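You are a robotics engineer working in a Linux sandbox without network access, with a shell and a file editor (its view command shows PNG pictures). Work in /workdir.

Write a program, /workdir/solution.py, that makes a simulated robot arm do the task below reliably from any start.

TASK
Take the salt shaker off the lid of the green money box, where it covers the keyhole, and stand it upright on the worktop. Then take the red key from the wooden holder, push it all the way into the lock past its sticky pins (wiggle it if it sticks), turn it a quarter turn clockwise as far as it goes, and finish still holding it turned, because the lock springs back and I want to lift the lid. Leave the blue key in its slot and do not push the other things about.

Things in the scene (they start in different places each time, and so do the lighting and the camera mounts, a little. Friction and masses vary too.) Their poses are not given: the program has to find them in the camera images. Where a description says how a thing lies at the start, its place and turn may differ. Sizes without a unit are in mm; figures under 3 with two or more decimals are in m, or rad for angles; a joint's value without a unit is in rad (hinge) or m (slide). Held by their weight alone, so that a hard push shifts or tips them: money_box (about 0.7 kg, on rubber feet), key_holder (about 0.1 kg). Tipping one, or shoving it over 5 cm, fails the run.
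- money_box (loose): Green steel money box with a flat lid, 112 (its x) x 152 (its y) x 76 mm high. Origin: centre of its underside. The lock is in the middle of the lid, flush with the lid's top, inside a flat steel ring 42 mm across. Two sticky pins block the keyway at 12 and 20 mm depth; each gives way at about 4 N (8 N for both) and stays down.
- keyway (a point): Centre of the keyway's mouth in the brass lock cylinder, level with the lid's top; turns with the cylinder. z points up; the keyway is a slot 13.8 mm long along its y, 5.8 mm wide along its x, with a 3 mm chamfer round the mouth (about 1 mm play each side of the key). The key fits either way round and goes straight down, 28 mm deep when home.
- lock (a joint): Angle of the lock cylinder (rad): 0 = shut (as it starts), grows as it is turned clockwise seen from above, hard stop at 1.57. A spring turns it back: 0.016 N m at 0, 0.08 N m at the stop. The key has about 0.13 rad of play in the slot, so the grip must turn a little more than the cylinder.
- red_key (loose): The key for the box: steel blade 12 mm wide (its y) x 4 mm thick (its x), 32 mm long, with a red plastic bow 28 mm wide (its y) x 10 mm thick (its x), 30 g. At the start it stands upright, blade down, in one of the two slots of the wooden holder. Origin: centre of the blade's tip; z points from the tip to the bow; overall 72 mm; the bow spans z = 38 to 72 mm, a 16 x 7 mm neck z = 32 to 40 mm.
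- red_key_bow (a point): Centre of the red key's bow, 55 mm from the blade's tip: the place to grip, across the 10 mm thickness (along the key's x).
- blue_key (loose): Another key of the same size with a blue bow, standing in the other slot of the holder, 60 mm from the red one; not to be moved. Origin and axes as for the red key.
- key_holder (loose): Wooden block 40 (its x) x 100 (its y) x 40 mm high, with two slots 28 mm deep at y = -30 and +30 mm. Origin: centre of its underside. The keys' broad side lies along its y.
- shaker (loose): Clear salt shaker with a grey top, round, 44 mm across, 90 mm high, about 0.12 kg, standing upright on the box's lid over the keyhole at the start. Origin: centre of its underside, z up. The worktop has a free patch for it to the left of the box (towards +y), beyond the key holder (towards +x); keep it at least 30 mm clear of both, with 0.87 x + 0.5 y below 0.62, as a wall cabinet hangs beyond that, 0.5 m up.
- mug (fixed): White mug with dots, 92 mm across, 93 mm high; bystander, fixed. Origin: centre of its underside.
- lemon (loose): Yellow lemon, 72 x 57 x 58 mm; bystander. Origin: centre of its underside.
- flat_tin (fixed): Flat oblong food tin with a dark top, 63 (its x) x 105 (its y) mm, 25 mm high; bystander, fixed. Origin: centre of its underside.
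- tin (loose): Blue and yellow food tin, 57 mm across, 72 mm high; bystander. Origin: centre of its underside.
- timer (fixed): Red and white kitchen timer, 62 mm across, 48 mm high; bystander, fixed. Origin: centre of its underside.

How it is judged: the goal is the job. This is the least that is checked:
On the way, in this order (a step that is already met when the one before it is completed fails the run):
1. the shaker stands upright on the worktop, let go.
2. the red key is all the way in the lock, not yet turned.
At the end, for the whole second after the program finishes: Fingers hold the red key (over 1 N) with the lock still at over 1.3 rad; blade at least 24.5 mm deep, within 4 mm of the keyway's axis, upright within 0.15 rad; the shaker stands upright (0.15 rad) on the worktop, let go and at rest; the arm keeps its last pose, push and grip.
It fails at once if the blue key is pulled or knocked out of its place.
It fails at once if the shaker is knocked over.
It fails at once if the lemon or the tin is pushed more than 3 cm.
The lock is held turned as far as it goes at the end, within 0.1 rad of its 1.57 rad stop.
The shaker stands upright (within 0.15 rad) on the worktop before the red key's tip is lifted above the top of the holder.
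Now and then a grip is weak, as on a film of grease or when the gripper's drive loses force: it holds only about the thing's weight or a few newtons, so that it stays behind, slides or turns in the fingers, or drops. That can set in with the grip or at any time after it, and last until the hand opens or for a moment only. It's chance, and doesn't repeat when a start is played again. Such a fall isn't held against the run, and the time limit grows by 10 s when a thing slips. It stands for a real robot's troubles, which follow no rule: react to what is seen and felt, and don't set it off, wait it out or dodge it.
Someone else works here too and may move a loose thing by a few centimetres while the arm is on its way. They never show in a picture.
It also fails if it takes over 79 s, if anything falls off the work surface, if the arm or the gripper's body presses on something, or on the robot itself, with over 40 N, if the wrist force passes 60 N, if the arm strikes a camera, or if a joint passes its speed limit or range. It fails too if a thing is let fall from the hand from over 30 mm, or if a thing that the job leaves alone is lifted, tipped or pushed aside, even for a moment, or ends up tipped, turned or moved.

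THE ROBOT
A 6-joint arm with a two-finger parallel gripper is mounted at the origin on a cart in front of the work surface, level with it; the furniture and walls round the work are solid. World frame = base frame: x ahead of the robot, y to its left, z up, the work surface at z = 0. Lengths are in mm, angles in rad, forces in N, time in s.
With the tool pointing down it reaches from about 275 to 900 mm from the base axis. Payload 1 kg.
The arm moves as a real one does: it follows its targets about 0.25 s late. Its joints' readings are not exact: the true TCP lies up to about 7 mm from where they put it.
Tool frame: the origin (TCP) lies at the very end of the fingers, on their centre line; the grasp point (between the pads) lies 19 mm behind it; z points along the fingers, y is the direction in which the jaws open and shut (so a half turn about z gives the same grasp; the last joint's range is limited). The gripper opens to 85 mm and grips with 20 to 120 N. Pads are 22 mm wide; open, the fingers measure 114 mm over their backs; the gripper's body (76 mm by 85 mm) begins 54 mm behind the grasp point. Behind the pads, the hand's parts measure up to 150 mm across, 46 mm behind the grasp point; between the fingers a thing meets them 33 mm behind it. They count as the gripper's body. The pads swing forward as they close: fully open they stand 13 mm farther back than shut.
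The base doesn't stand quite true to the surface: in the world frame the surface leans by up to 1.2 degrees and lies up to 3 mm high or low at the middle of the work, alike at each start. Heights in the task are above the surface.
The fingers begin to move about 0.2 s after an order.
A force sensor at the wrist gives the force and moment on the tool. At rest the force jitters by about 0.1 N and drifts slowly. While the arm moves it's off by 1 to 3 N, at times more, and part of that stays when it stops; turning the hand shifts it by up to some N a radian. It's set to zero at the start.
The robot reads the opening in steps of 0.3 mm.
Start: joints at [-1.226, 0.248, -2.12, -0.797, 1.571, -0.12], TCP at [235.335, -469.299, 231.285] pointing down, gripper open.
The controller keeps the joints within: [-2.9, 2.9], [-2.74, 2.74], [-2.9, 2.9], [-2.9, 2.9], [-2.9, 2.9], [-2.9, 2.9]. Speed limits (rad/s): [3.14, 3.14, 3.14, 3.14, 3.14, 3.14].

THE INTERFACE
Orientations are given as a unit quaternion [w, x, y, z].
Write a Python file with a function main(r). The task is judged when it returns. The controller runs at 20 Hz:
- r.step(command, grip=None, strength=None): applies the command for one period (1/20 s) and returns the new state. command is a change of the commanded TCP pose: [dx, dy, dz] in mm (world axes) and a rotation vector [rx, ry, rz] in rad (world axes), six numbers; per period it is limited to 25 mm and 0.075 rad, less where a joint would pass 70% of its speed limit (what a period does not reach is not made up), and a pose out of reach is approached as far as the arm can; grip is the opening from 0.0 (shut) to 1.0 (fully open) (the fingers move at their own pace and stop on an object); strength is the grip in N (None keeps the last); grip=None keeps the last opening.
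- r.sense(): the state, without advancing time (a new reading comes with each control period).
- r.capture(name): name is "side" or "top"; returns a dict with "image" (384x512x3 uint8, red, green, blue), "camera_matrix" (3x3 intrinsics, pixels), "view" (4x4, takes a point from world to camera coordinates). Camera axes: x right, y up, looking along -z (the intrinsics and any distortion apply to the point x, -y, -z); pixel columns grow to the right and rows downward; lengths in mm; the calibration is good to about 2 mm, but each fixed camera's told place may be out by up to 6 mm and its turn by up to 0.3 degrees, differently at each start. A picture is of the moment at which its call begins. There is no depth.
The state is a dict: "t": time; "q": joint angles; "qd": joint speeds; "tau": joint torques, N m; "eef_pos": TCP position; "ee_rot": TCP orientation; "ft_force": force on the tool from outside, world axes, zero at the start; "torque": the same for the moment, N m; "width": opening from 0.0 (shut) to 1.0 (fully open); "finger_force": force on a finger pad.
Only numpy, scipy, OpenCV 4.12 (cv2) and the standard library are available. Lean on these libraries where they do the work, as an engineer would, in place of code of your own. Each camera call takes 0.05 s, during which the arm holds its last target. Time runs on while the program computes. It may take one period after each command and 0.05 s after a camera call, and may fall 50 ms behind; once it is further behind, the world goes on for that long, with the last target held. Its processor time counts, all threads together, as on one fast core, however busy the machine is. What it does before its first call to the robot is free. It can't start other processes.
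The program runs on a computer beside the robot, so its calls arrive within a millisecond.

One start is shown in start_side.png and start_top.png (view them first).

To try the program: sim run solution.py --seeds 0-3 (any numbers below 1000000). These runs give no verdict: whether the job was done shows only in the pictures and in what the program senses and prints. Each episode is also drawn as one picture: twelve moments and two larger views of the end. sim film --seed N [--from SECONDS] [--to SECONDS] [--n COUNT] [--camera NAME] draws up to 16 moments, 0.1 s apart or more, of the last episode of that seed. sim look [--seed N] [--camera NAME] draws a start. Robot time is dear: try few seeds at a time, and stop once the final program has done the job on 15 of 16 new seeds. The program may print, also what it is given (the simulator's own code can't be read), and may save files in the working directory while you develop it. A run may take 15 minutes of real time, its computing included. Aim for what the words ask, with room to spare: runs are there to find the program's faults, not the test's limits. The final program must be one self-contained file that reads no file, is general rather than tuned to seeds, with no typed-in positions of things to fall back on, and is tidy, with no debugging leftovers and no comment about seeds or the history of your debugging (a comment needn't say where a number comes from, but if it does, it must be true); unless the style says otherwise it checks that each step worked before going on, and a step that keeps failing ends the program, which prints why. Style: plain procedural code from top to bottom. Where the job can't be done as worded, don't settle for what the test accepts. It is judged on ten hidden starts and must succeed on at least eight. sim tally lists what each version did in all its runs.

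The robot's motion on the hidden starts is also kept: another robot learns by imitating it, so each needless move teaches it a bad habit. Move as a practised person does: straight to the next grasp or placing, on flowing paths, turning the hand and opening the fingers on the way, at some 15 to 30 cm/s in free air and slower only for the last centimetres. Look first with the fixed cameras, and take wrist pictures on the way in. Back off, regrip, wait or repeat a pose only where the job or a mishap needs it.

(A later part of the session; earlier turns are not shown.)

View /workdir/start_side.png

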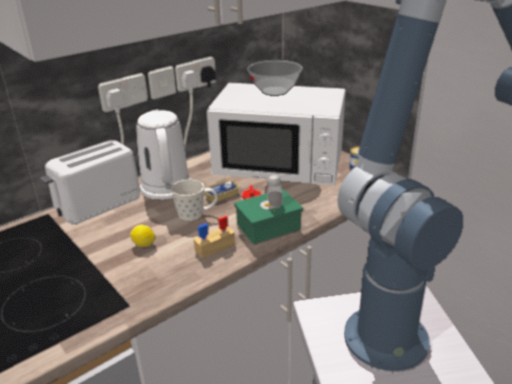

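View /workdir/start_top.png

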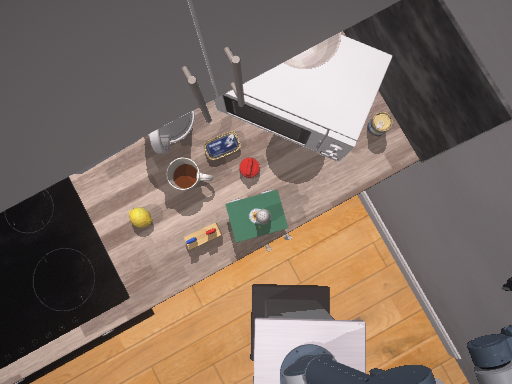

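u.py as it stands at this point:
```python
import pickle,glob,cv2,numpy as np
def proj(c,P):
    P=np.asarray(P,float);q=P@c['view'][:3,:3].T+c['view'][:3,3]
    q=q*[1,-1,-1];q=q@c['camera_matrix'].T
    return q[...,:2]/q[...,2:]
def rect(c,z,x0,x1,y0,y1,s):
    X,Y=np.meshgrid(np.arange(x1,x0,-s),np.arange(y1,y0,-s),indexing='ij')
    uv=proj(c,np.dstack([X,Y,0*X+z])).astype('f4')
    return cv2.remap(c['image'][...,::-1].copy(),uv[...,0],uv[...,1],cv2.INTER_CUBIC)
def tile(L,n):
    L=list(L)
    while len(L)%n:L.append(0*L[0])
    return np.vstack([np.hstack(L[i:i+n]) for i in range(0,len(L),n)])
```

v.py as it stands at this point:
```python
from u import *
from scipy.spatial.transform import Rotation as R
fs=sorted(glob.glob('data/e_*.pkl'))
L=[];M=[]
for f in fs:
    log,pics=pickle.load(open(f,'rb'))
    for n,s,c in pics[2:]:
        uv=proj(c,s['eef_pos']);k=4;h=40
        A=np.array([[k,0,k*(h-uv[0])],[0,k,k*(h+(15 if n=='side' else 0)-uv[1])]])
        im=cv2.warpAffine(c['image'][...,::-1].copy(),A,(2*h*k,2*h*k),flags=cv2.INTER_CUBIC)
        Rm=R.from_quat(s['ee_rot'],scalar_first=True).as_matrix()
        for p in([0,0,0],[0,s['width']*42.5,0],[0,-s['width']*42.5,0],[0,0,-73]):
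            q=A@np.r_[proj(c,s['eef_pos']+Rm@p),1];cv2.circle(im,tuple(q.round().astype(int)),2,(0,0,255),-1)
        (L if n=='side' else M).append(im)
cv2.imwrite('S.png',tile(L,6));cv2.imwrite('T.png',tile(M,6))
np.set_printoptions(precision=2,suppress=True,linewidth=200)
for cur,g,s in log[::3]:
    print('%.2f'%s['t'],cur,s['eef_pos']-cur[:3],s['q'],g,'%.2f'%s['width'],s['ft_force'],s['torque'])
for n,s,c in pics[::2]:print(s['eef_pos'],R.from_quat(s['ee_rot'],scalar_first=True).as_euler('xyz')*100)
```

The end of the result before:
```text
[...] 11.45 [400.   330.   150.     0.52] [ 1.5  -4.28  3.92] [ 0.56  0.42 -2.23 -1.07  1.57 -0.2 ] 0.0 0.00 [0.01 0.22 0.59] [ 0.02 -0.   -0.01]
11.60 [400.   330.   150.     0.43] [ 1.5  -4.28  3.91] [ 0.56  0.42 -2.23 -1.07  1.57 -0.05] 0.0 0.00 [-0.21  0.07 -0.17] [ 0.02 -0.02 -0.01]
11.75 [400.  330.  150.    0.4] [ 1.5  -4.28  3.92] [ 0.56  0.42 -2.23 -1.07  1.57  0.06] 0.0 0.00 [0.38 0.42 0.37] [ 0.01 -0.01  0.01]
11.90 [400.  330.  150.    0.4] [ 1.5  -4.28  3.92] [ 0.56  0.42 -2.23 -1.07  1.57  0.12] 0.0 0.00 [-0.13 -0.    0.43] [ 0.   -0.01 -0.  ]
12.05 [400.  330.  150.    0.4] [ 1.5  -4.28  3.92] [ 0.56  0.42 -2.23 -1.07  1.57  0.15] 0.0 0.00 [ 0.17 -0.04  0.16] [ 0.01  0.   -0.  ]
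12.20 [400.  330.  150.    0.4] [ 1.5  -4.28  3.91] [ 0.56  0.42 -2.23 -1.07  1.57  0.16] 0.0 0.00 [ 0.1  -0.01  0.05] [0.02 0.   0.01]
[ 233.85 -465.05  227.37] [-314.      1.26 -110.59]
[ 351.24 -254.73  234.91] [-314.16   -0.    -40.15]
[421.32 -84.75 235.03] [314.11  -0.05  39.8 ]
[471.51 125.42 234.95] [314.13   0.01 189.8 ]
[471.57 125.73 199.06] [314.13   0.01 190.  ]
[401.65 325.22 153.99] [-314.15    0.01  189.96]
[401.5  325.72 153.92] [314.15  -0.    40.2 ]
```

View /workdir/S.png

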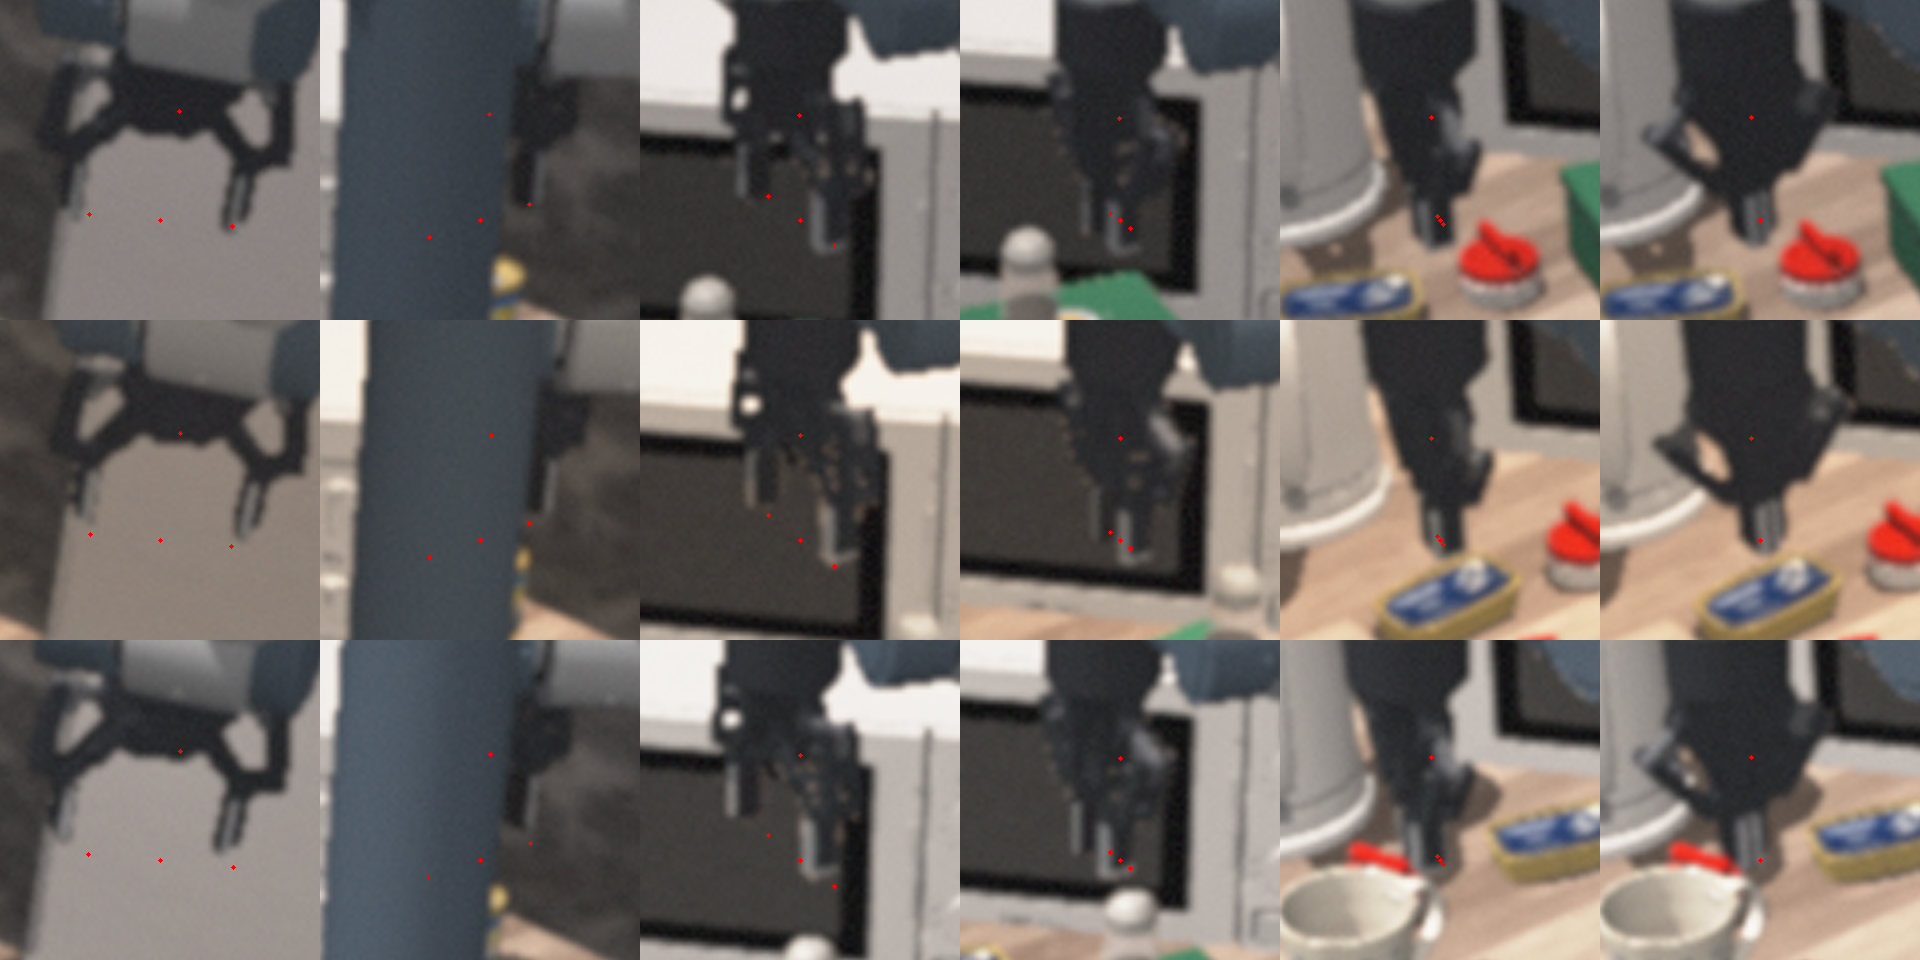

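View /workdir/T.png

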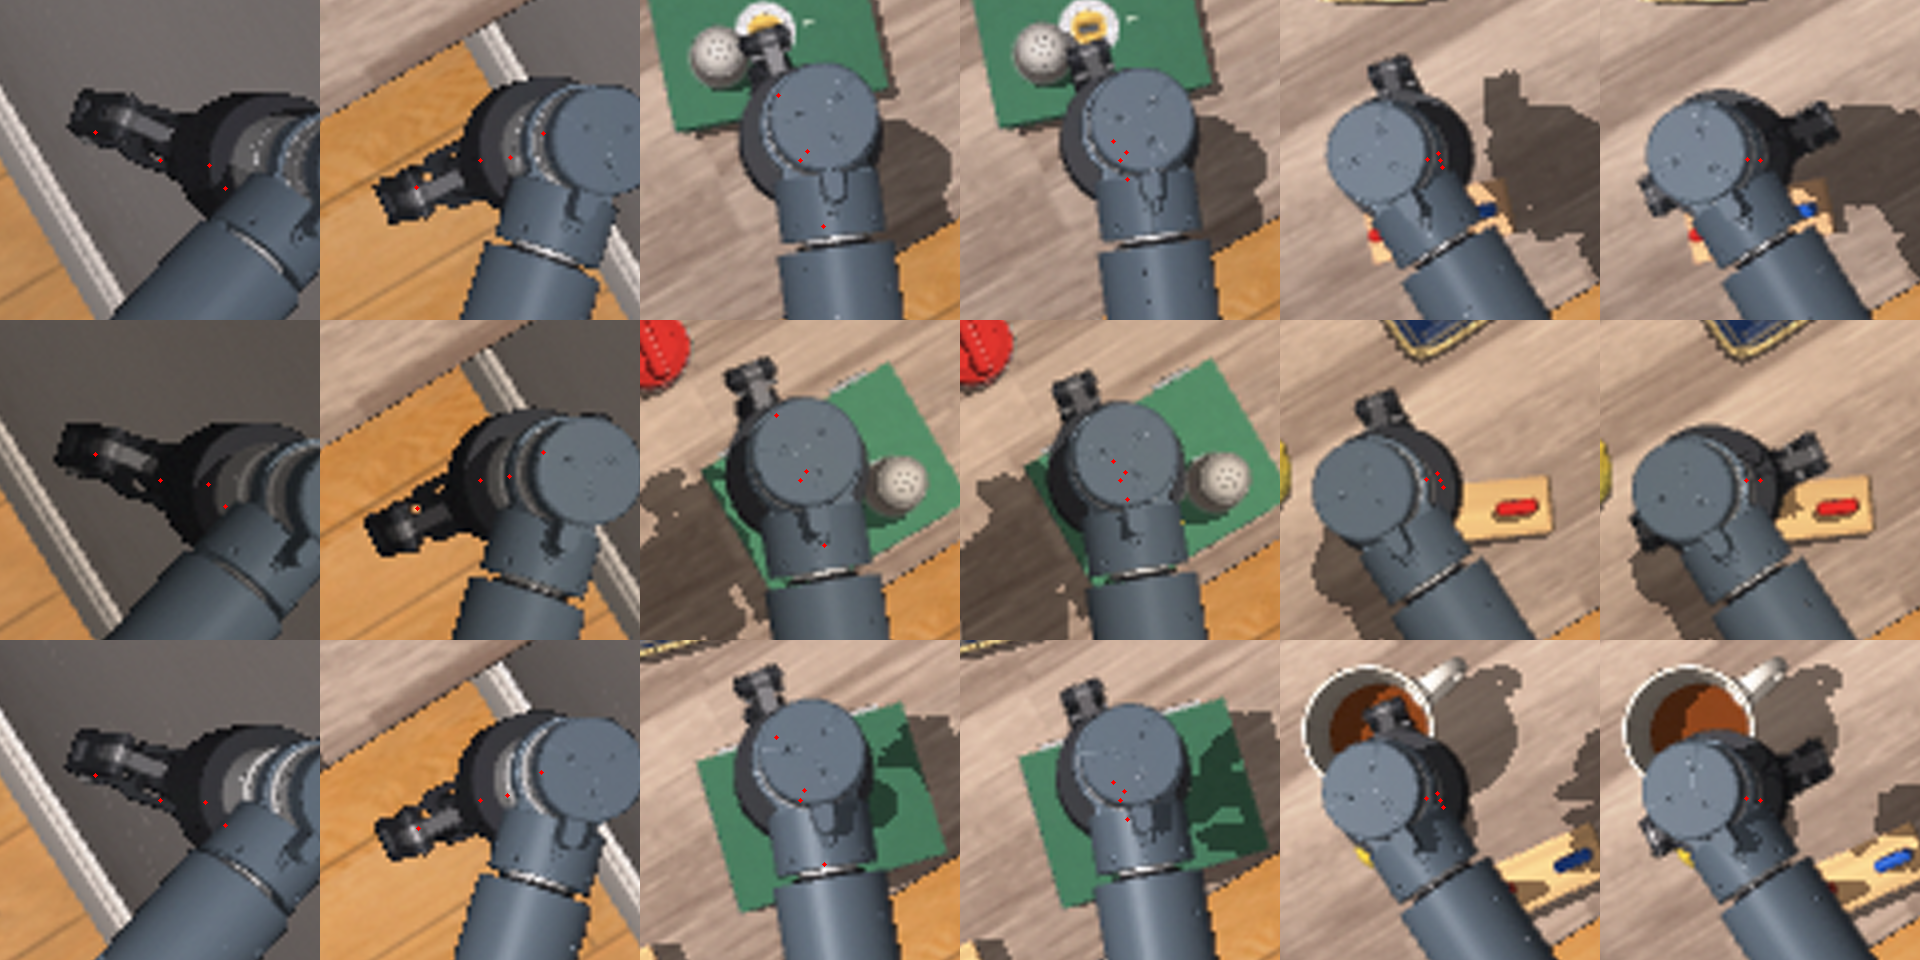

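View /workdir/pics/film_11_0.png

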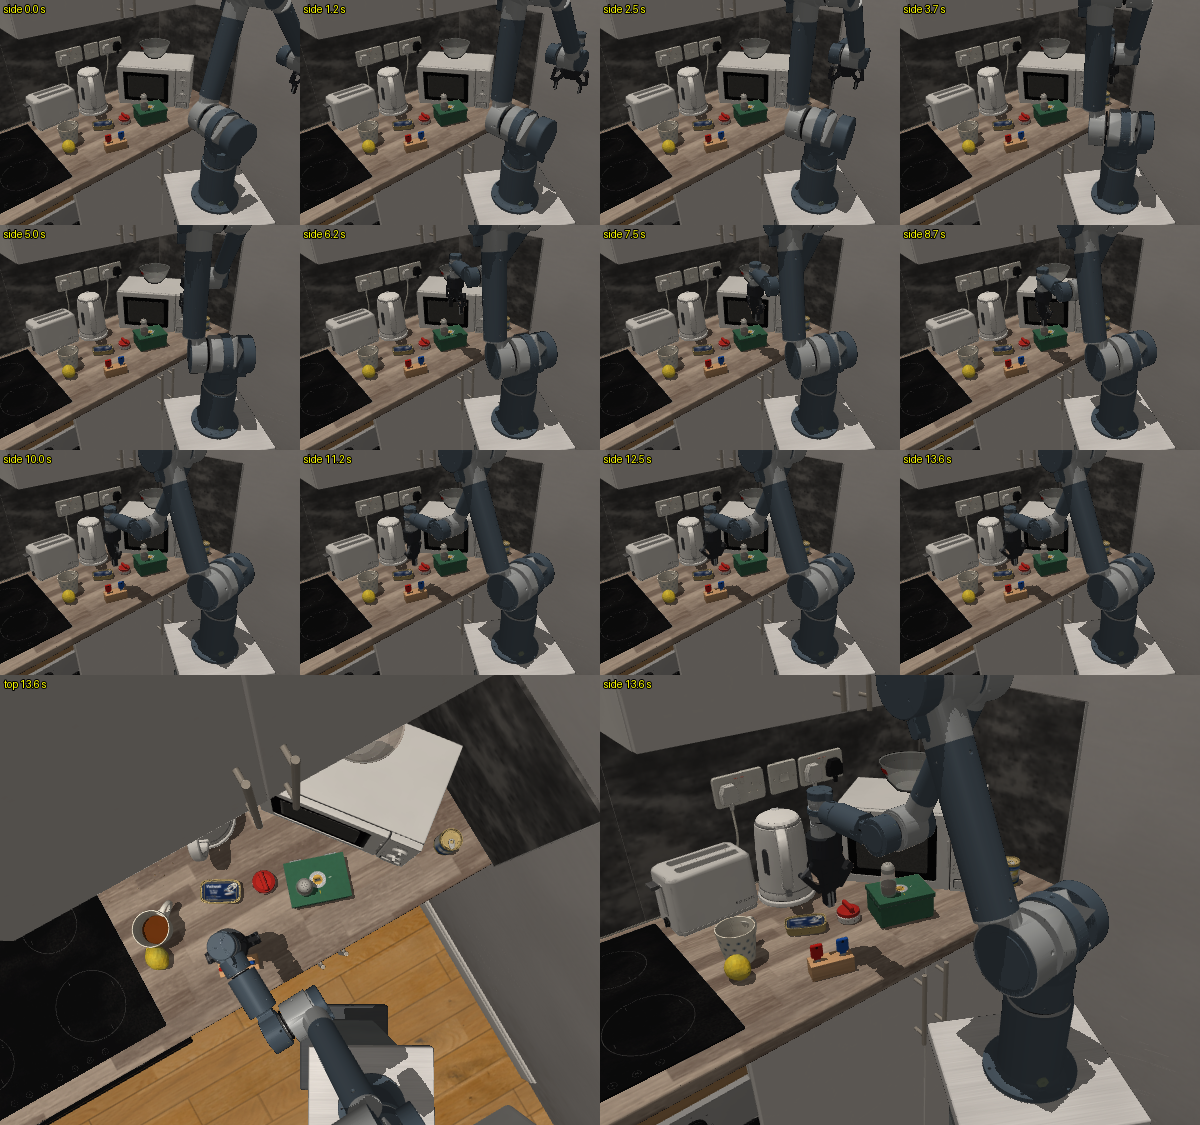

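```bash
cd /workdir; sim look --seed 1 --camera foo; cat > v.py <<'E'
from u import *
T=[];S=[]
for f in sorted(glob.glob('data/c_*.pkl')):
    s,d,d2=pickle.load(open(f,'rb'))
    for n,L in(('top',T),('side',S)):
        im=d[n]['image'][...,::-1].copy();h=cv2.cvtColor(im,cv2.COLOR_BGR2HSV)
        m=cv2.inRange(h,(60,70,25),(88,255,255));k,lab,st,ce=cv2.connectedComponentsWithStats(m)
        u,v=ce[1+st[1:,4].argmax()].astype(int)
        v-=12*(n=='side')
        L.append(cv2.resize(im[v-40:v+40,u-40:u+40],None,fx=6,fy=6,interpolation=cv2.INTER_NEAREST))
cv2.imwrite('T.png',tile(T+S,4))
E
python3 v.py
```

View /workdir/T.png

```text
refused: cameras: side, top
```

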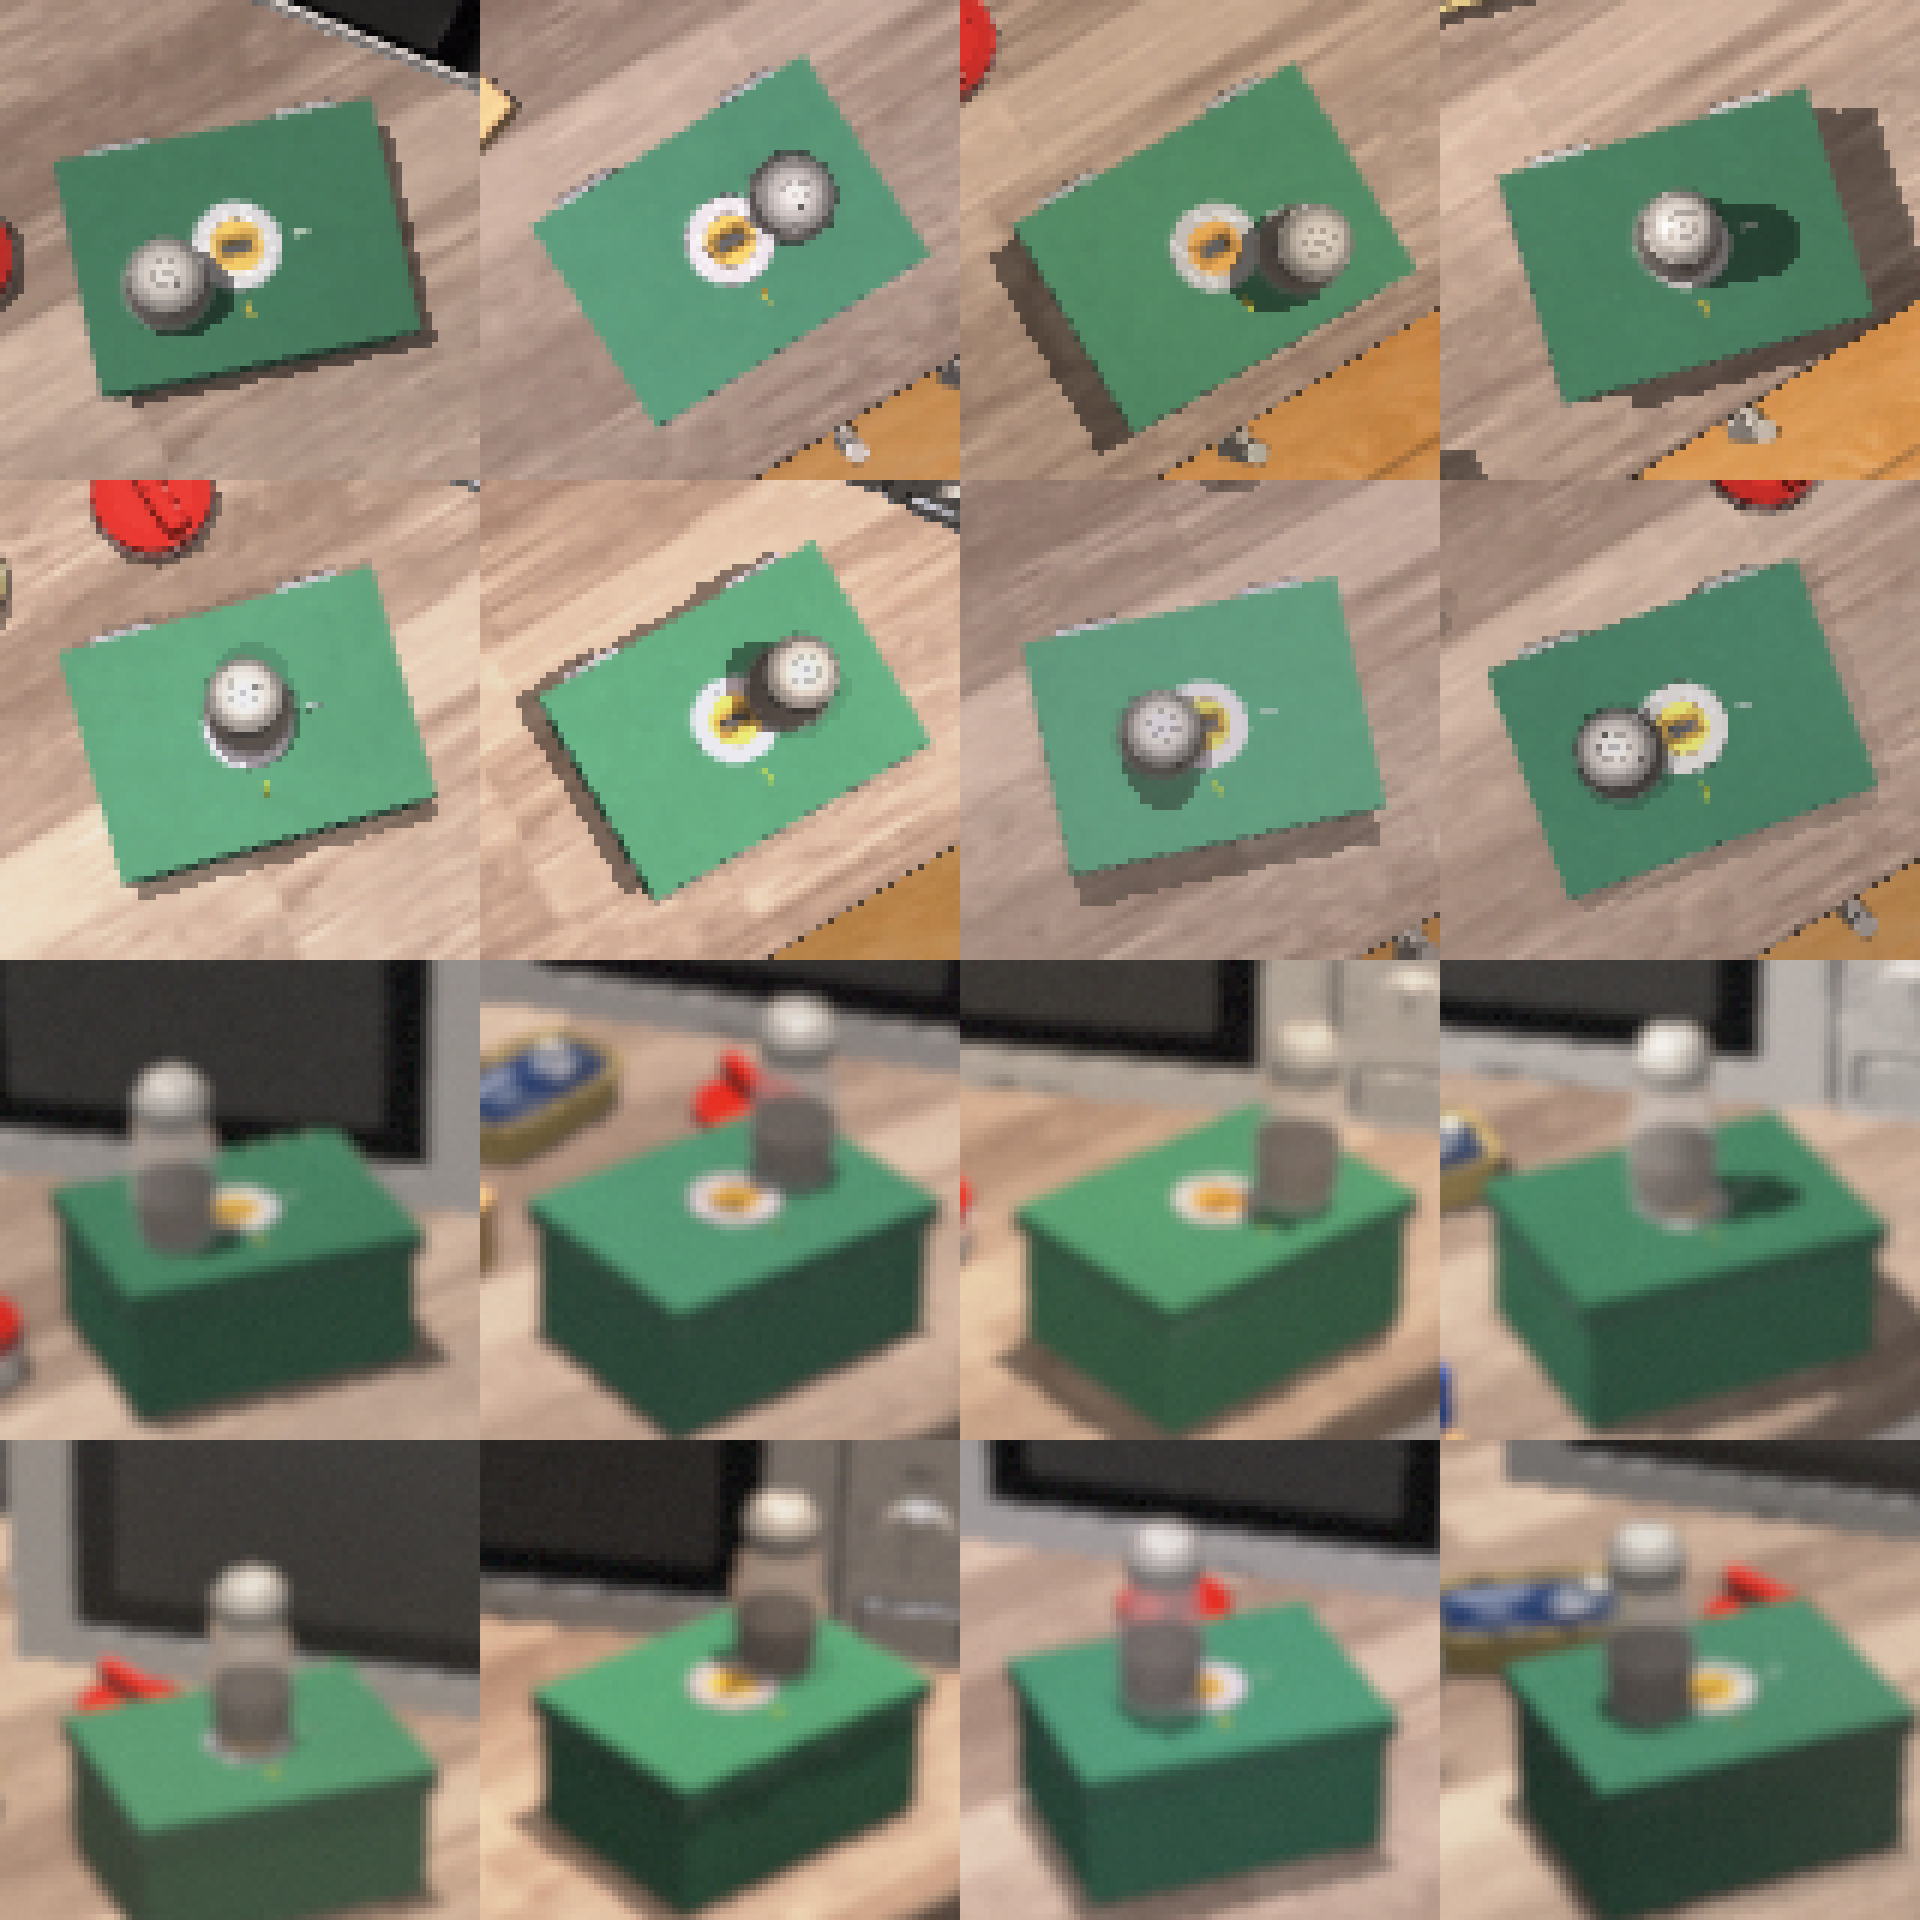

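```bash
cd /workdir; cat > v.py <<'E'
from u import *
fs=sorted(glob.glob('data/e_*.pkl'))
M=[]
for f in fs:
    log,pics=pickle.load(open(f,'rb'))
    for n,s,c in pics[2:]:
        if n=='top':
            x,y,z=s['eef_pos']
            im=rect(c,z+280,x-64,x+64,y-64,y+64,.4);cv2.circle(im,(160,160),3,(0,0,255),-1);M.append(im)
cv2.imwrite('T.png',tile(M,6))
E
python3 v.py
```

View /workdir/T.png

```text
Traceback (most recent call last):
  File "/workdir/v.py", line 10, in <module>
    cv2.imwrite('T.png',tile(M,6))
                        ~~~~^^^^^
  File "/workdir/u.py", line 13, in tile
    return np.vstack([np.hstack(L[i:i+n]) for i in range(0,len(L),n)])
                      ~~~~~~~~~^^^^^^^^^^
ValueError: all the input array dimensions except for the concatenation axis must match exactly, but along dimension 0, the array at index 0 has size 320 and the array at index 2 has size 321
```

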